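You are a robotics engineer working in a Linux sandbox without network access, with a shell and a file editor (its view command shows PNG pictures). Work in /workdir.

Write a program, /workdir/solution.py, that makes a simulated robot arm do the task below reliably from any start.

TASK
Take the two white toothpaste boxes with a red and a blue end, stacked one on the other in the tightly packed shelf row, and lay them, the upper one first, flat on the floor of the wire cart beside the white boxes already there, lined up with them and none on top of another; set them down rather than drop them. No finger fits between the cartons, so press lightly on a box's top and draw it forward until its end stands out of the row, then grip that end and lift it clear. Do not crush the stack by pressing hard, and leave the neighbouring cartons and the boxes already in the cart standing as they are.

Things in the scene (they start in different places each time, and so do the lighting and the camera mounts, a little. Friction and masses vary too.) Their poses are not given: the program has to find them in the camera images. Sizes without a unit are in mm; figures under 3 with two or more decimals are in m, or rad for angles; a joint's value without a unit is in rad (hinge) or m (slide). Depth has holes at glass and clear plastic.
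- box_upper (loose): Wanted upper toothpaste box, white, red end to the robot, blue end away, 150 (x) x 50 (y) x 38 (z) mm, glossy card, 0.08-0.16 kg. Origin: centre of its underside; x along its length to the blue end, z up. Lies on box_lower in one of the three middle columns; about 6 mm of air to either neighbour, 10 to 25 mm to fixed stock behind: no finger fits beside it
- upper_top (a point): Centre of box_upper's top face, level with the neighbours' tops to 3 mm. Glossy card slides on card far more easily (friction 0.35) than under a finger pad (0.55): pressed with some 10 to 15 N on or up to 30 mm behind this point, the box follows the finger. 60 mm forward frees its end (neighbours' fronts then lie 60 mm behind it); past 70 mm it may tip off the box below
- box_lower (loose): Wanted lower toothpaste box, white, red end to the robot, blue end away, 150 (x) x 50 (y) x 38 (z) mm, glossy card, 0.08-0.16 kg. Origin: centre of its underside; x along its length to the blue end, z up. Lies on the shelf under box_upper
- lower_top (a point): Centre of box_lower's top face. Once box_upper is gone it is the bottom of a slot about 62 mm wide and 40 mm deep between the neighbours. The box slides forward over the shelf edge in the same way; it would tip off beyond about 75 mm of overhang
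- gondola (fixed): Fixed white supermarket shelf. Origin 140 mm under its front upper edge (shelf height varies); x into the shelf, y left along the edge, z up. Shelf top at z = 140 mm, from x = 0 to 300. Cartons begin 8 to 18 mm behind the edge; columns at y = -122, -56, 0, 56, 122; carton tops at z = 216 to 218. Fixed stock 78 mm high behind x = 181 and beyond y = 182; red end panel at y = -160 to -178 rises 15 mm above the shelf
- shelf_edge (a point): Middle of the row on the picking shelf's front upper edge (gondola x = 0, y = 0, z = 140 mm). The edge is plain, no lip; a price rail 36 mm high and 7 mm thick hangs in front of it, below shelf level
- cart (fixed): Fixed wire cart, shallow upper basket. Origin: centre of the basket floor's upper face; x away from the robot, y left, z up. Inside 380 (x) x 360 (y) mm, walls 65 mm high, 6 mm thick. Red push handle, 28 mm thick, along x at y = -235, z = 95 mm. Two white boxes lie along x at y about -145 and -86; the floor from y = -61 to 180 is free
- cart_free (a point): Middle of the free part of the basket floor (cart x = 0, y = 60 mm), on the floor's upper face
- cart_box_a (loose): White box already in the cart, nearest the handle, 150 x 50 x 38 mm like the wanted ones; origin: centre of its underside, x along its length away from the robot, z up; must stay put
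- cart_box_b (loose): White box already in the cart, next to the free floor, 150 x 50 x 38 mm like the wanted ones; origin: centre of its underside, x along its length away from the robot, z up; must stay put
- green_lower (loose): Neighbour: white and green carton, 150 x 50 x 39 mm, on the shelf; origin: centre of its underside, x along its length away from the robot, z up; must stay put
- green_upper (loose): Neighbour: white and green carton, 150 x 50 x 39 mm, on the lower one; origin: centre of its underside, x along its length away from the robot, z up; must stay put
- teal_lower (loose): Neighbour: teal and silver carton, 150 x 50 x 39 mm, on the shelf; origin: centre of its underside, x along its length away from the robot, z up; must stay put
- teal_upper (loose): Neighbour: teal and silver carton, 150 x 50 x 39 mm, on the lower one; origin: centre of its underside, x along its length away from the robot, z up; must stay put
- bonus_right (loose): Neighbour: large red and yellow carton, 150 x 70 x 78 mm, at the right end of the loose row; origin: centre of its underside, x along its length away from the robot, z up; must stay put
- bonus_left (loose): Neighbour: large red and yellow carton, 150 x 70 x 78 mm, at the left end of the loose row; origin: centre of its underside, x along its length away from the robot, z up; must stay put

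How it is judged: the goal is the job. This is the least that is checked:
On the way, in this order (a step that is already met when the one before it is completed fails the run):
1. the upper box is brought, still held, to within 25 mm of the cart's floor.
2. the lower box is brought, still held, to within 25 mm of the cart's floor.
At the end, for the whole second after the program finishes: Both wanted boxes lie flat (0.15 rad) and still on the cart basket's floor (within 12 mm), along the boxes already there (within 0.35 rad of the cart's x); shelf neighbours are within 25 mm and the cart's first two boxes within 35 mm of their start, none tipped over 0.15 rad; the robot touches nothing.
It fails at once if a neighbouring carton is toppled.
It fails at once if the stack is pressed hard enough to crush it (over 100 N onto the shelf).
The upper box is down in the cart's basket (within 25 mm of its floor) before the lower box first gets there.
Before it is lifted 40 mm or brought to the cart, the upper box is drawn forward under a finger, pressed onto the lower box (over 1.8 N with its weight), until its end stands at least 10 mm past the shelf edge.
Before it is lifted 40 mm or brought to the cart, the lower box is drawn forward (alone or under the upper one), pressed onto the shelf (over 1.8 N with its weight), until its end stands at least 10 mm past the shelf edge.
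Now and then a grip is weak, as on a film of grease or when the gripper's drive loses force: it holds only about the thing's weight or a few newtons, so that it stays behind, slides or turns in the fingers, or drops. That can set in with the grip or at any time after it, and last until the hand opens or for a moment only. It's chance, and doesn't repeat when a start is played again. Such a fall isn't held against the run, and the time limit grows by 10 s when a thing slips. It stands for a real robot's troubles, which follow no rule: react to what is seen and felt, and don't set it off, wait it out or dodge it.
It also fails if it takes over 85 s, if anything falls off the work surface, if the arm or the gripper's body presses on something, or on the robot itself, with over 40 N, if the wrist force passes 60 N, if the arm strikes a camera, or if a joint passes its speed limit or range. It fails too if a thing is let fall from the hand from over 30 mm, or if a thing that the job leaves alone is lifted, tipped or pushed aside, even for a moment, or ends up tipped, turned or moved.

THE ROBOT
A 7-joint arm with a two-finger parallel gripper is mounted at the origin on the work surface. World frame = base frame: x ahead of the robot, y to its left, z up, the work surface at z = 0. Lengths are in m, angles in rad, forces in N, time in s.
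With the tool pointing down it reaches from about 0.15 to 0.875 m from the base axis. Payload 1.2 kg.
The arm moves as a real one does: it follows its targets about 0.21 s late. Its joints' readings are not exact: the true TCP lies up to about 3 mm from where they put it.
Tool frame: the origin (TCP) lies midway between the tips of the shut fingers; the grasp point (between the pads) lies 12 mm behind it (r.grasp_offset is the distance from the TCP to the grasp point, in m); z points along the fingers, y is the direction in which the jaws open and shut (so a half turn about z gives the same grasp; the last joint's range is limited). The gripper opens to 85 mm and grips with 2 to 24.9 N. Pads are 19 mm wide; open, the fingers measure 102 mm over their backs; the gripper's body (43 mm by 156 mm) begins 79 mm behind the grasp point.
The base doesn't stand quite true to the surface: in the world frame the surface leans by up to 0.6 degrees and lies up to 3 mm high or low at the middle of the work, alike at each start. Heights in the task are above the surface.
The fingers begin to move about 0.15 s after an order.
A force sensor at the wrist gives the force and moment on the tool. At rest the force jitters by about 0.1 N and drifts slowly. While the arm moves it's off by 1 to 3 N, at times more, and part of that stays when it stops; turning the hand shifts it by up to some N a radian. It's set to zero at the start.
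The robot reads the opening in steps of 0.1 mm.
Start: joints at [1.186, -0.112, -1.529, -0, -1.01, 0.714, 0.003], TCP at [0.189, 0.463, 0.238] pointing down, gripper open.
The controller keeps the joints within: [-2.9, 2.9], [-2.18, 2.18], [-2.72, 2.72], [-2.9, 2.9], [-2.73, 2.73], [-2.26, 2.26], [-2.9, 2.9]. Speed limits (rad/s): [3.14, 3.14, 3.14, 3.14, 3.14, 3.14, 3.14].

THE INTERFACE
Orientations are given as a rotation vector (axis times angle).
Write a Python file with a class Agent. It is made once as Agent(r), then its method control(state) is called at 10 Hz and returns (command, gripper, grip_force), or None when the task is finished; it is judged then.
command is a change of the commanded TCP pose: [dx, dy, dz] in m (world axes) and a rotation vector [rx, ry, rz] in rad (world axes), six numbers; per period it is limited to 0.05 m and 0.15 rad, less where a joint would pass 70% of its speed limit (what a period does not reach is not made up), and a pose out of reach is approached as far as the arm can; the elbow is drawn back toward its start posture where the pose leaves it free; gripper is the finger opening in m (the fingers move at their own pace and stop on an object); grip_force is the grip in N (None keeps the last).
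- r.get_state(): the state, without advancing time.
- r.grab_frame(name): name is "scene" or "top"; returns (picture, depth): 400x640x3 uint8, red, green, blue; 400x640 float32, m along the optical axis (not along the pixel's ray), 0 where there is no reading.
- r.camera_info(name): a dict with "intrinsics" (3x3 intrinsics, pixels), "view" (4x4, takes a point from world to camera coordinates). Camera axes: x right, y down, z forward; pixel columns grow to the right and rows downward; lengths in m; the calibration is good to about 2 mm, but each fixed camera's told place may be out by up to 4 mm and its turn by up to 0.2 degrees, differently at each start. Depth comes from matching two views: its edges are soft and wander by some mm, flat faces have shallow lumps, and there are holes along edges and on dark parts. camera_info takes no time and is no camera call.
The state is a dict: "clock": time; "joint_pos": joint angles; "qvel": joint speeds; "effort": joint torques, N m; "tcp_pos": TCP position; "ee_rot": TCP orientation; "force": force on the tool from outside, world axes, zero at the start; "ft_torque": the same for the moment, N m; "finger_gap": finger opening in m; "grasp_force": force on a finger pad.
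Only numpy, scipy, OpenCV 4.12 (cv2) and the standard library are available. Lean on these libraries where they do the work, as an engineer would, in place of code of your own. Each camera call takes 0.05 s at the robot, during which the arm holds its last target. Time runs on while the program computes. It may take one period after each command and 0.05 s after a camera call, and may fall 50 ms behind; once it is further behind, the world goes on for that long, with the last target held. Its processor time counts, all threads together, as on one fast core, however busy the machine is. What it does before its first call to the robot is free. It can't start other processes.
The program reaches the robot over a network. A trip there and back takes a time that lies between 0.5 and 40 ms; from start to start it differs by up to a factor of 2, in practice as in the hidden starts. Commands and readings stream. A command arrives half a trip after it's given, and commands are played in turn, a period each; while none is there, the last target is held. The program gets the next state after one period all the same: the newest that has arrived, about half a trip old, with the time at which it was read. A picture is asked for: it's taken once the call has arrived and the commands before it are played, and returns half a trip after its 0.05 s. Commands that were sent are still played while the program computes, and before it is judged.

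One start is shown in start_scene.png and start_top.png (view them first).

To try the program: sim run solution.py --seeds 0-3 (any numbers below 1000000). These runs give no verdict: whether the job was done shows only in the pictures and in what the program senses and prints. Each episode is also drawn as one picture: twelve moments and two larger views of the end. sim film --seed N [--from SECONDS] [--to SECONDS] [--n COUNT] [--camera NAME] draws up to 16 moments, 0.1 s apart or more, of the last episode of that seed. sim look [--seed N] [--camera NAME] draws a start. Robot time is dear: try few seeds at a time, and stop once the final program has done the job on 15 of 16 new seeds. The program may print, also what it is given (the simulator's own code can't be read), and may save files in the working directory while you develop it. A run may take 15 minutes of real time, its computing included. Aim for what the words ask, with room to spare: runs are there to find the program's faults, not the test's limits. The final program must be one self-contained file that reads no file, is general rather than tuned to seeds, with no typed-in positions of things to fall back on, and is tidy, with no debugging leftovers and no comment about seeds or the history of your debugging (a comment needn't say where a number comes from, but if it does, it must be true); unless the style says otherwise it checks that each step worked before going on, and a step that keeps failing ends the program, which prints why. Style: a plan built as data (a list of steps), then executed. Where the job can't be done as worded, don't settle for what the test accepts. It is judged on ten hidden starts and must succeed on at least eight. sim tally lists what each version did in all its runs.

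View /workdir/start_scene.png

View /workdir/start_top.png

```bash
cd /workdir; ls -la; sim --help; sim run --help; sim film --help; sim look --help; nproc; python3 -c "import numpy,scipy,cv2;print(numpy.__version__,scipy.__version__)"; python3 -c "import matplotlib"
```

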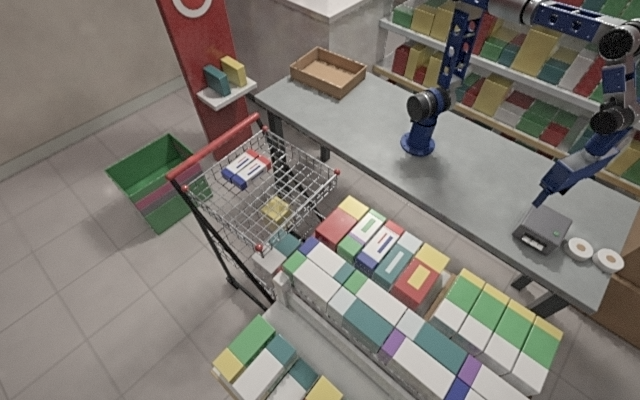

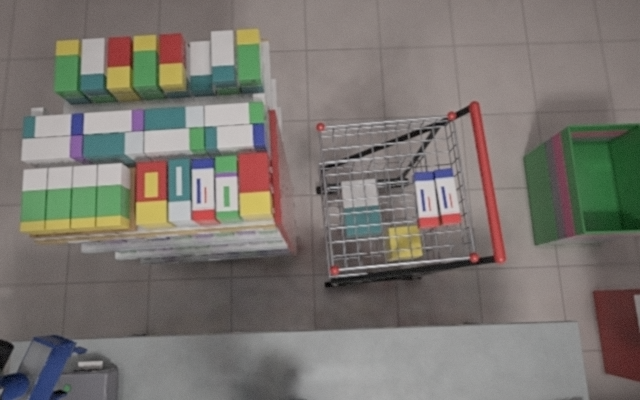

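```text
total 744
drwxr-xr-x  3 agent agent   4096 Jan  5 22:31 .
drwxr-xr-x 23 root  root    4096 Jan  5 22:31 ..
drwxr-xr-x  2 agent agent   4096 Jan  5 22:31 pics
-rw-r--r--  1 agent agent 411028 Jan  1  1970 start_scene.png
-rw-r--r--  1 agent agent 332781 Jan  1  1970 start_top.png
usage: sim [-h] {run,look,film,tally} ...

positional arguments:
  {run,look,film,tally}

options:
  -h, --help            show this help message and exit
usage: sim run [-h] [--seeds SEEDS] [--film] program

positional arguments:
  program

options:
  -h, --help     show this help message and exit
  --seeds SEEDS
  --film
usage: sim film [-h] [--seed SEED] [--from START] [--to STOP] [--n N]
                [--camera CAMERA]

options:
  -h, --help       show this help message and exit
  --seed SEED
  --from START
  --to STOP
  --n N
  --camera CAMERA
usage: sim look [-h] [--seed SEED] [--camera CAMERA]

options:
  -h, --help       show this help message and exit
  --seed SEED
  --camera CAMERA
4
2.3.5 1.16.1
Traceback (most recent call last):
  File "<string>", line 1, in <module>
    import matplotlib
ModuleNotFoundError: No module named 'matplotlib'
```

```bash
cd /workdir; mkdir -p data; cat > cap.py <<'E'
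import numpy as np, pickle, time, os
class Agent:
    def __init__(s, r):
        s.r=r
    def control(s, st):
        d={'state':st}
        for c in ('top','scene'):
            d[c]=[s.r.grab_frame(c) for _ in range(4)]
            d[c+'_info']=s.r.camera_info(c)
        n='data/cap_%d.pkl'%int(abs(d['top_info']['view'][0][3])*1e7)
        pickle.dump(d,open(n,'wb'))
        print(n,st,d['top_info'],d['scene_info'],s.r.grasp_offset,[a for a in dir(s.r) if a[0]!='_'])
        return None
E
sim run cap.py --seeds 0-5; ls data pics
```

```text
seed 0: ran (2.01 s)
  peaks (forces smoothed over 0.04 s; joint_speed as a share of its limit): {'wrist_N': 0.1, 'joint_speed': 0.0}
  printed:
    data/cap_530095.pkl {'clock': 0.0, 'joint_pos': array([ 1.18903121, -0.10784187, -1.53377964,  0.00285164, -1.0157206 ,
            0.71267975,  0.00340271]), 'qvel': array([-0.00383571,  0.00105459, -0.00492506, -0.00017749, -0.00258419,
            0.00165271,  0.00055682]), 'effort': array([-3.88905410e-02, -1.27534861e+01,  1.52887183e+01, -2.59185842e-01,
            1.30335641e+00,  1.92942480e-03,  1.23762934e-02]), 'tcp_pos': array([0.18535892, 0.46075474, 0.233818  ]), 'ee_rot': array([ 1.74897506, -2.59510493,  0.00754845]), 'force': array([0., 0., 0.]), 'ft_torque': array([-0.00190081, -0.00122952, -0.00285913]), 'grasp_force': 0.0, 'finger_gap': 0.084554} {'intrinsics': array([[470.60342733,   0.        , 317.91077139],
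           [  0.        , 470.60342733, 201.72792034],
           [  0.        ,   0.        ,   1.        ]]), 'view': array([[-0.0239204 , -0.9996898 ,  0.00693704, -0.05300951],
           [-0.97819177,  0.02197279, -0.20653829,  0.59068209],
           [ 0.20632179, -0.01172623, -0.97841393,  1.16037385],
           [ 0.        ,  0.        ,  0.        ,  1.        ]])} {'intrinsics': array([[327.69700442,   0.        , 315.66430677],
           [  0.        , 327.69700442, 195.91402387],
           [  0.        ,   0.        ,   1.        ]]), 'view': array([[-0.72785183,  0.68572596,  0.00340801,  0.44104254],
           [ 0.5518786 ,  0.58871727, -0.59062847, -0.20177249],
           [-0.40701563, -0.4280092 , -0.80693643,  1.35179305],
           [ 0.        ,  0.        ,  0.        ,  1.        ]])} 0.0115 ['IKError', 'camera_info', 'get_state', 'grab_frame', 'grasp_offset']
seed 1: ran (2.02 s)
  peaks (forces smoothed over 0.04 s; joint_speed as a share of its limit): {'wrist_N': 0.1, 'joint_speed': 0.0}
  printed:
    data/cap_304123.pkl {'clock': 0.0, 'joint_pos': array([ 1.18904242, -0.1078316 , -1.53379526,  0.00284048, -1.01571743,
            0.71270939,  0.00338056]), 'qvel': array([-0.0033056 ,  0.00240087,  0.00199123,  0.0029586 , -0.00212914,
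           -0.00109896,  0.0015954 ]), 'effort': array([-3.70952813e-02, -1.27401277e+01,  1.52951401e+01, -2.43284117e-01,
            1.31525594e+00,  7.06000057e-03,  1.21671362e-02]), 'tcp_pos': array([0.18535331, 0.46074336, 0.23380492]), 'ee_rot': array([ 1.7489953 , -2.59504628,  0.00760855]), 'force': array([0., 0., 0.]), 'ft_torque': array([ 0.00282141, -0.00645526,  0.00190986]), 'grasp_force': 0.0, 'finger_gap': 0.084554} {'intrinsics': array([[470.60342733,   0.        , 317.91077139],
           [  0.        , 470.60342733, 201.72792034],
           [  0.        ,   0.        ,   1.        ]]), 'view': array([[-3.99558778e-02, -9.99201155e-01,  7.61085529e-04,
            -3.04123390e-02],
           [-9.76036516e-01,  3.88664898e-02, -2.14107718e-01,
             5.90244555e-01],
           [ 2.13907098e-01, -9.29770908e-03, -9.76809759e-01,
             1.18131551e+00],
           [ 0.00000000e+00,  0.00000000e+00,  0.00000000e+00,
             1.00000000e+00]])} {'intrinsics': array([[327.69700442,   0.        , 315.66430677],
           [  0.        , 327.69700442, 195.91402387],
           [  0.        ,   0.        ,   1.        ]]), 'view': array([[-0.69924731,  0.71487811,  0.00157454,  0.42044921],
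           [ 0.57564677,  0.56436353, -0.59171328, -0.22433264],
           [-0.42389148, -0.41284754, -0.80614696,  1.32391307],
           [ 0.        ,  0.        ,  0.        ,  1.        ]])} 0.0115 ['IKError', 'camera_info', 'get_state', 'grab_frame', 'grasp_offset']
seed 2: ran (2.02 s)
  peaks (forces smoothed over 0.04 s; joint_speed as a share of its limit): {'wrist_N': 0.1, 'joint_speed': 0.0}
  printed:
    data/cap_58118.pkl {'clock': 0.0, 'joint_pos': array([ 1.1890575 , -0.10783121, -1.53378806,  0.00285059, -1.01572962,
            0.71271838,  0.00338803]), 'qvel': array([ 0.00204921,  0.00384725,  0.00024967, -0.00282032, -0.00257665,
           -0.00294867,  0.00047481]), 'effort': array([-3.91315323e-02, -1.27523892e+01,  1.52751749e+01, -2.59331552e-01,
            1.30701610e+00,  2.83604292e-03, -2.07296843e-03]), 'tcp_pos': array([0.18534057, 0.4607429 , 0.2338076 ]), 'ee_rot': array([ 1.74899747, -2.5950238 ,  0.0076084 ]), 'force': array([0., 0., 0.]), 'ft_torque': array([ 0.00071056,  0.00370705, -0.002019  ]), 'grasp_force': 0.0, 'finger_gap': 0.084554} {'intrinsics': array([[470.60342733,   0.        , 317.91077139],
           [  0.        , 470.60342733, 201.72792034],
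           [  0.        ,   0.        ,   1.        ]]), 'view': array([[-0.10327731, -0.99457626,  0.01232342, -0.00581183],
           [-0.97252941,  0.09837388, -0.21097184,  0.59588396],
           [ 0.20861528, -0.03377349, -0.97741445,  1.1841481 ],
           [ 0.        ,  0.        ,  0.        ,  1.        ]])} {'intrinsics': array([[327.69700442,   0.        , 315.66430677],
           [  0.        , 327.69700442, 195.91402387],
           [  0.        ,   0.        ,   1.        ]]), 'view': array([[-0.71957871,  0.6941712 , -0.01824346,  0.46159281],
           [ 0.56083168,  0.56546555, -0.60474502, -0.20884256],
           [-0.40948053, -0.44539315, -0.79621017,  1.35093918],
           [ 0.        ,  0.        ,  0.        ,  1.        ]])} 0.0115 ['IKError', 'camera_info', 'get_state', 'grab_frame', 'grasp_offset']
seed 3: ran (2.02 s)
  peaks (forces smoothed over 0.04 s; joint_speed as a share of its limit): {'wrist_N': 0.1, 'joint_speed': 0.0}
  printed:
    data/cap_513894.pkl {'clock': 0.0, 'joint_pos': array([ 1.18904663, -0.10783323, -1.53379925,  0.00284932, -1.01570235,
            0.71270349,  0.00339157]), 'qvel': array([ 1.56948694e-04,  4.56271065e-03, -2.63818843e-03, -1.97627982e-03,
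           -4.33295121e-03, -6.05635354e-03,  2.07094894e-06]), 'effort': array([-2.55692366e-02, -1.27466847e+01,  1.52821492e+01, -2.71531181e-01,
            1.30666881e+00,  1.05896151e-02,  1.49550991e-02]), 'tcp_pos': array([0.18535041, 0.46075152, 0.2338048 ]), 'ee_rot': array([ 1.74899411, -2.59505988,  0.00758103]), 'force': array([0., 0., 0.]), 'ft_torque': array([-0.00187777, -0.00261044, -0.00399182]), 'grasp_force': 0.0, 'finger_gap': 0.084554} {'intrinsics': array([[470.60342733,   0.        , 317.91077139],
           [  0.        , 470.60342733, 201.72792034],
           [  0.        ,   0.        ,   1.        ]]), 'view': array([[ 0.02295023, -0.99973519,  0.00168275, -0.05138942],
           [-0.98345816, -0.02287902, -0.17968474,  0.56932233],
           [ 0.17967566,  0.00246889, -0.98372281,  1.20178919],
           [ 0.        ,  0.        ,  0.        ,  1.        ]])} {'intrinsics': array([[327.69700442,   0.        , 315.66430677],
           [  0.        , 327.69700442, 195.91402387],
           [  0.        ,   0.        ,   1.        ]]), 'view': array([[-0.71535753,  0.69871226, -0.00804866,  0.45587374],
           [ 0.56423883,  0.57080934, -0.59649915, -0.21165963],
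           [-0.41218702, -0.43125153, -0.80257335,  1.34769033],
           [ 0.        ,  0.        ,  0.        ,  1.        ]])} 0.0115 ['IKError', 'camera_info', 'get_state', 'grab_frame', 'grasp_offset']
seed 4: ran (2.02 s)
  peaks (forces smoothed over 0.04 s; joint_speed as a share of its limit): {'wrist_N': 0.1, 'joint_speed': 0.0}
  printed:
    data/cap_995860.pkl {'clock': 0.0, 'joint_pos': array([ 1.18904506, -0.10783113, -1.53379122,  0.00285831, -1.01571509,
            0.71270272,  0.00336725]), 'qvel': array([-1.25870888e-03,  9.46124464e-04, -3.58705228e-03,  6.77464497e-04,
           -2.94260679e-03, -4.57680651e-03, -7.32821225e-06]), 'effort': array([-3.43376251e-02, -1.27632003e+01,  1.52772676e+01, -2.56881770e-01,
            1.30059189e+00,  2.04221536e-02, -5.30904815e-03]), 'tcp_pos': array([0.1853469 , 0.46075061, 0.23380698]), 'ee_rot': array([ 1.7490198 , -2.59503046,  0.00757458]), 'force': array([0., 0., 0.]), 'ft_torque': array([ 0.00741448, -0.00532539,  0.0079623 ]), 'grasp_force': 0.0, 'finger_gap': 0.084554} {'intrinsics': array([[470.60342733,   0.        , 317.91077139],
           [  0.        , 470.60342733, 201.72792034],
           [  0.        ,   0.        ,   1.        ]]), 'view': array([[ 0.0879803 , -0.99604161,  0.01267211, -0.09958602],
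           [-0.97271316, -0.0886475 , -0.21440787,  0.58461156],
           [ 0.21468251,  0.00653734, -0.97666201,  1.18575988],
           [ 0.        ,  0.        ,  0.        ,  1.        ]])} {'intrinsics': array([[327.69700442,   0.        , 315.66430677],
           [  0.        , 327.69700442, 195.91402387],
           [  0.        ,   0.        ,   1.        ]]), 'view': array([[-0.69636696,  0.71764346, -0.00780518,  0.40938117],
           [ 0.57173953,  0.54814945, -0.61044745, -0.21129881],
           [-0.43380522, -0.42955796, -0.7920183 ,  1.36680558],
           [ 0.        ,  0.        ,  0.        ,  1.        ]])} 0.0115 ['IKError', 'camera_info', 'get_state', 'grab_frame', 'grasp_offset']
seed 5: ran (1.97 s)
  peaks (forces smoothed over 0.04 s; joint_speed as a share of its limit): {'wrist_N': 0.1, 'joint_speed': 0.0}
  printed:
    data/cap_30521.pkl {'clock': 0.0, 'joint_pos': array([ 1.18904748, -0.10784301, -1.53379414,  0.00283223, -1.01571296,
            0.71268864,  0.00336385]), 'qvel': array([-0.00198866, -0.00065748, -0.00082042, -0.00023401, -0.00273504,
           -0.00842275, -0.00210913]), 'effort': array([-2.87658545e-02, -1.27664448e+01,  1.52895108e+01, -2.77679991e-01,
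            1.29818133e+00, -4.81503281e-04,  1.78276696e-02]), 'tcp_pos': array([0.18535715, 0.46075057, 0.23381149]), 'ee_rot': array([ 1.74904195, -2.59505807,  0.00758591]), 'force': array([0., 0., 0.]), 'ft_torque': array([-0.00062661,  0.00167723,  0.00268862]), 'grasp_force': 0.0, 'finger_gap': 0.084554} {'intrinsics': array([[470.60342733,   0.        , 317.91077139],
           [  0.        , 470.60342733, 201.72792034],
           [  0.        ,   0.        ,   1.        ]]), 'view': array([[-0.10526267, -0.99442384,  0.0064024 , -0.00305219],
           [-0.97370514,  0.10175726, -0.20382288,  0.58457202],
           [ 0.20203484, -0.02768899, -0.97898684,  1.17708114],
           [ 0.        ,  0.        ,  0.        ,  1.        ]])} {'intrinsics': array([[327.69700442,   0.        , 315.66430677],
           [  0.        , 327.69700442, 195.91402387],
           [  0.        ,   0.        ,   1.        ]]), 'view': array([[-0.74543075,  0.66647748,  0.01186448,  0.47088841],
           [ 0.53127503,  0.6047734 , -0.5932925 , -0.18772203],
           [-0.4025914 , -0.43595517, -0.80489953,  1.3342019 ],
           [ 0.        ,  0.        ,  0.        ,  1.        ]])} 0.0115 ['IKError', 'camera_info', 'get_state', 'grab_frame', 'grasp_offset']
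6 run
data:
cap_304123.pkl
cap_30521.pkl
cap_513894.pkl
cap_530095.pkl
cap_58118.pkl
cap_995860.pkl

pics:
```

```bash
cd /workdir; cd data; i=0; for n in 530095 304123 58118 513894 995860 30521; do mv cap_$n.pkl s$i.pkl; i=$((i+1)); done; cd ..
cat > v.py <<'E'
import numpy as np, pickle, cv2
def cloud(d,info):
    K=info['intrinsics'];V=np.linalg.inv(info['view'])
    v,u=np.mgrid[:400,:640]
    p=np.stack([(u-K[0,2])/K[0,0]*d,(v-K[1,2])/K[1,1]*d,d],-1)
    return p@V[:3,:3].T+V[:3,3]
if __name__=='__main__':
  rows=[]
  for s in range(6):
    D=pickle.load(open(f'data/s{s}.pkl','rb'))
    im,d=D['top'][0]
    P=cloud(d,D['top_info'])
    z=cv2.applyColorMap(np.clip((P[...,2]+0.05)/0.35*255,0,255).astype('u1'),cv2.COLORMAP_TURBO);z[d==0]=0
    rows.append(np.hstack([im[60:310,:560,::-1],z[60:310,:560]]))
    dd=np.array([f[1] for f in D['top']]);ok=(dd>0).all(0)&(P[...,2]>0.1)
    print(np.median(dd.std(0)[ok]),np.linalg.inv(D['top_info']['view'])[:3,3],np.linalg.inv(D['scene_info']['view'])[:3,3])
    if s==0:
        cv2.imwrite('b.png',cv2.resize(np.vstack([im[100:290,100:520,::-1],z[100:290,100:520]]),None,fx=3.5,fy=3.5,interpolation=cv2.INTER_CUBIC))
  cv2.imwrite('a.png',np.vstack(rows))
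E
python3 v.py
```

View /workdir/a.png

View /workdir/b.png

```text
0.0019296748 [ 0.33712194 -0.05236518  1.25769213] [0.98256844 0.3949325  0.9701354 ]
0.001971017 [ 0.32219332 -0.04234525  1.28031958] [0.98432982 0.37260948 0.93386588]
0.0019579101 [ 0.33188306 -0.02440691  1.28318983] [1.00246117 0.39936789 0.95775607]
0.0019526489 [ 0.34515182 -0.04131736  1.28461245] [1.00103976 0.38348624 0.95903472]
0.0020230494 [ 0.32285905 -0.05511918  1.28469392] [0.9988148  0.40915583 0.95674351]
0.001942787 [ 0.3310681  -0.02992742  1.27151565] [0.98788494 0.38134499 0.95693757]
```

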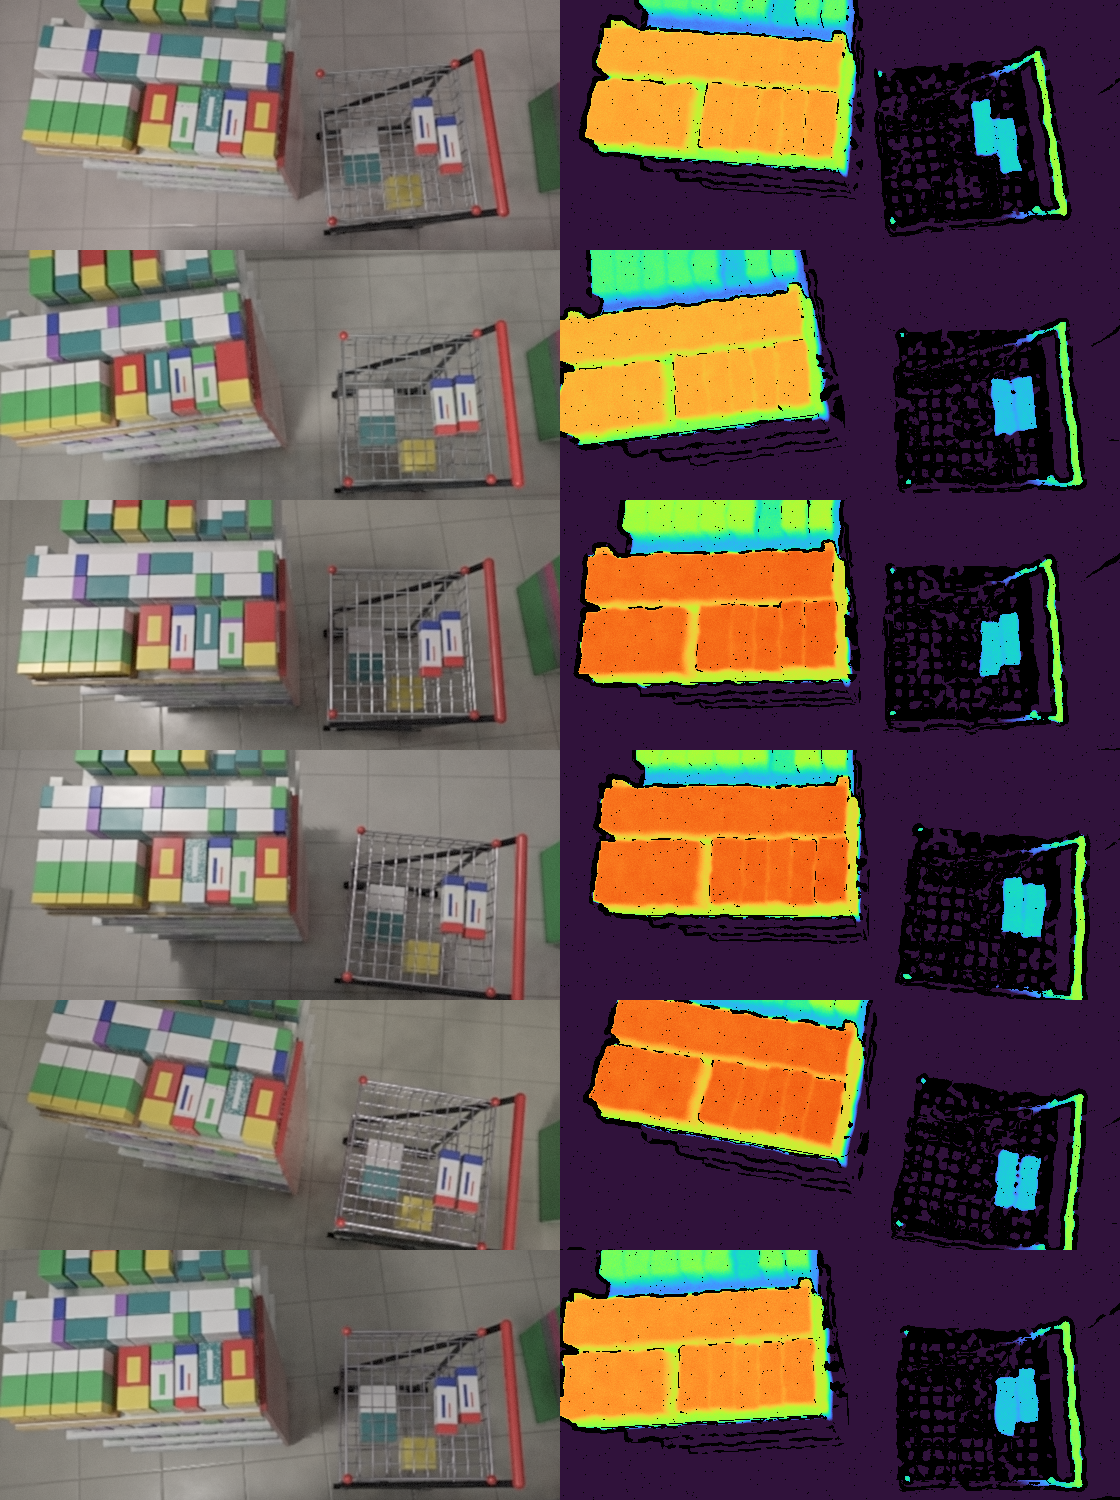

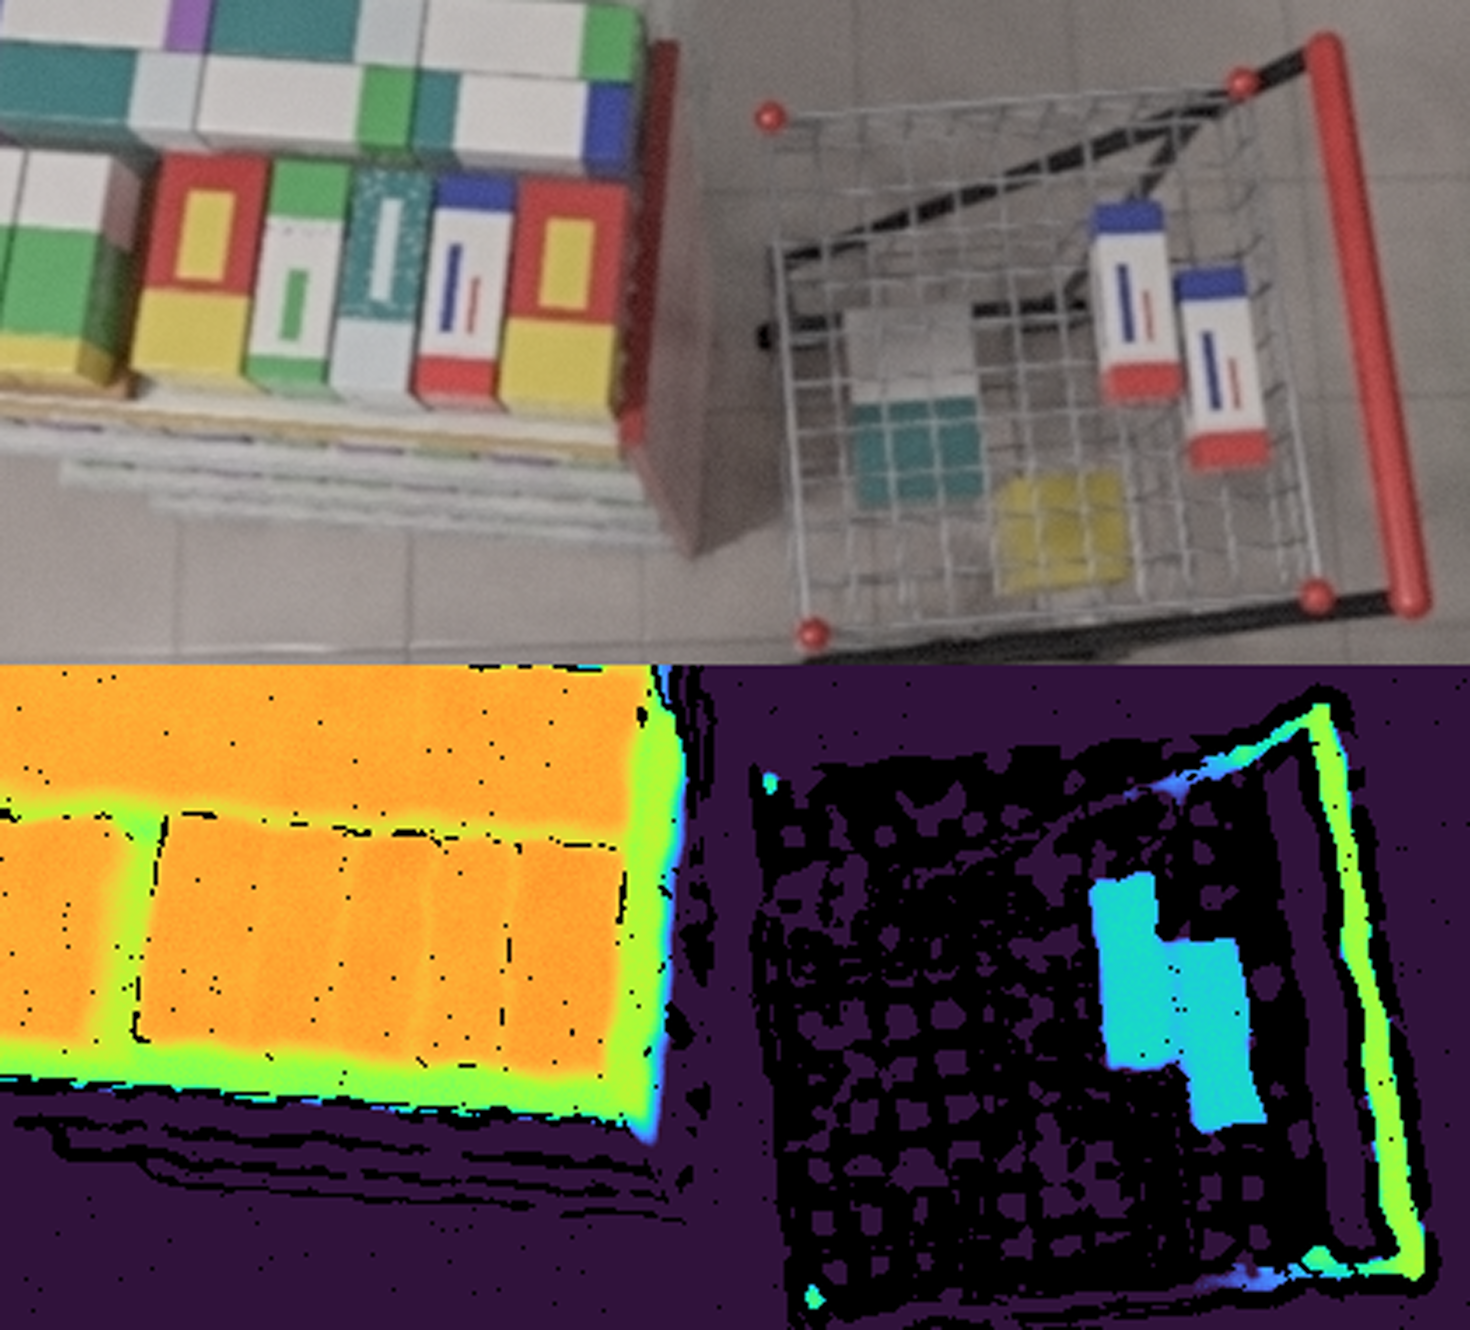

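```bash
cd /workdir; cat > v2.py <<'E'
from v import *
def ortho(im,info,c,z,yaw,hx,hy,res):
    a,b=np.meshgrid(np.arange(hx,-hx,-res),np.arange(hy,-hy,-res),indexing='ij')
    X=c[0]+a*np.cos(yaw)-b*np.sin(yaw);Y=c[1]+a*np.sin(yaw)+b*np.cos(yaw)
    p=np.stack([X,Y,X*0+z],-1)@info['view'][:3,:3].T+info['view'][:3,3]
    q=p@info['intrinsics'].T
    return cv2.remap(im,(q[...,0]/q[...,2]).astype('f4'),(q[...,1]/q[...,2]).astype('f4'),cv2.INTER_CUBIC)
if __name__=='__main__':
  rows=[]
  for s in range(6):
    D=pickle.load(open(f'data/s{s}.pkl','rb'))
    im=np.mean([f[0] for f in D['top']],0).astype('u1');d=np.median([f[1] for f in D['top']],0)
    im2=np.mean([f[0] for f in D['scene']],0).astype('u1')
    P=cloud(d,D['top_info']); f=im.astype(float)
    blue=(f[...,2]>1.4*f[...,0])&(f[...,2]>1.4*f[...,1])&(d>0)
    n,l,st,ce=cv2.connectedComponentsWithStats(blue.astype('u1'))
    print(s)
    c=None
    for i in range(1,n):
        p=np.median(P[l==i],0)
        if st[i,4]>30 and p[0]>.3:
            print('  ',st[i],p.round(3),np.median(im[l==i],0))
            if p[2]>.15 and st[i,3]>20 and st[i,2]<10 :c=p
    rows.append(np.hstack([ortho(i_,D[k],c,c[2],0,.12,.2,.0005)[...,::-1] for i_,k in((im,'top_info'),(im2,'scene_info'))]))
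  cv2.imwrite('a.png',np.vstack(rows[:3]))
E
python3 v2.py; sim look --seed 0; sim look --seed 0 --camera x; ls -R pics
```

View /workdir/a.png

```text
0
   [ 87  89  14  23 232] [0.825 0.471 0.192] [ 61.  69. 130.]
   [267 125  13  23 267] [0.725 0.038 0.194] [ 66.  74. 133.]
   [224 149  22  11 200] [0.68  0.127 0.193] [ 68.   75.5 134. ]
   [412 159  18   7  96] [ 0.691 -0.345  0.053] [ 63.   69.  122.5]
   [436 177  18   9 128] [ 0.637 -0.401  0.053] [ 62.  68. 121.]
picture: /workdir/pics/look_1.png
pics:
look_1.png
Traceback (most recent call last):
  File "/workdir/v2.py", line 24, in <module>
    rows.append(np.hstack([ortho(i_,D[k],c,c[2],0,.12,.2,.0005)[...,::-1] for i_,k in((im,'top_info'),(im2,'scene_info'))]))
                                           ~^^^
TypeError: 'NoneType' object is not subscriptable
refused: cameras: scene, top
```

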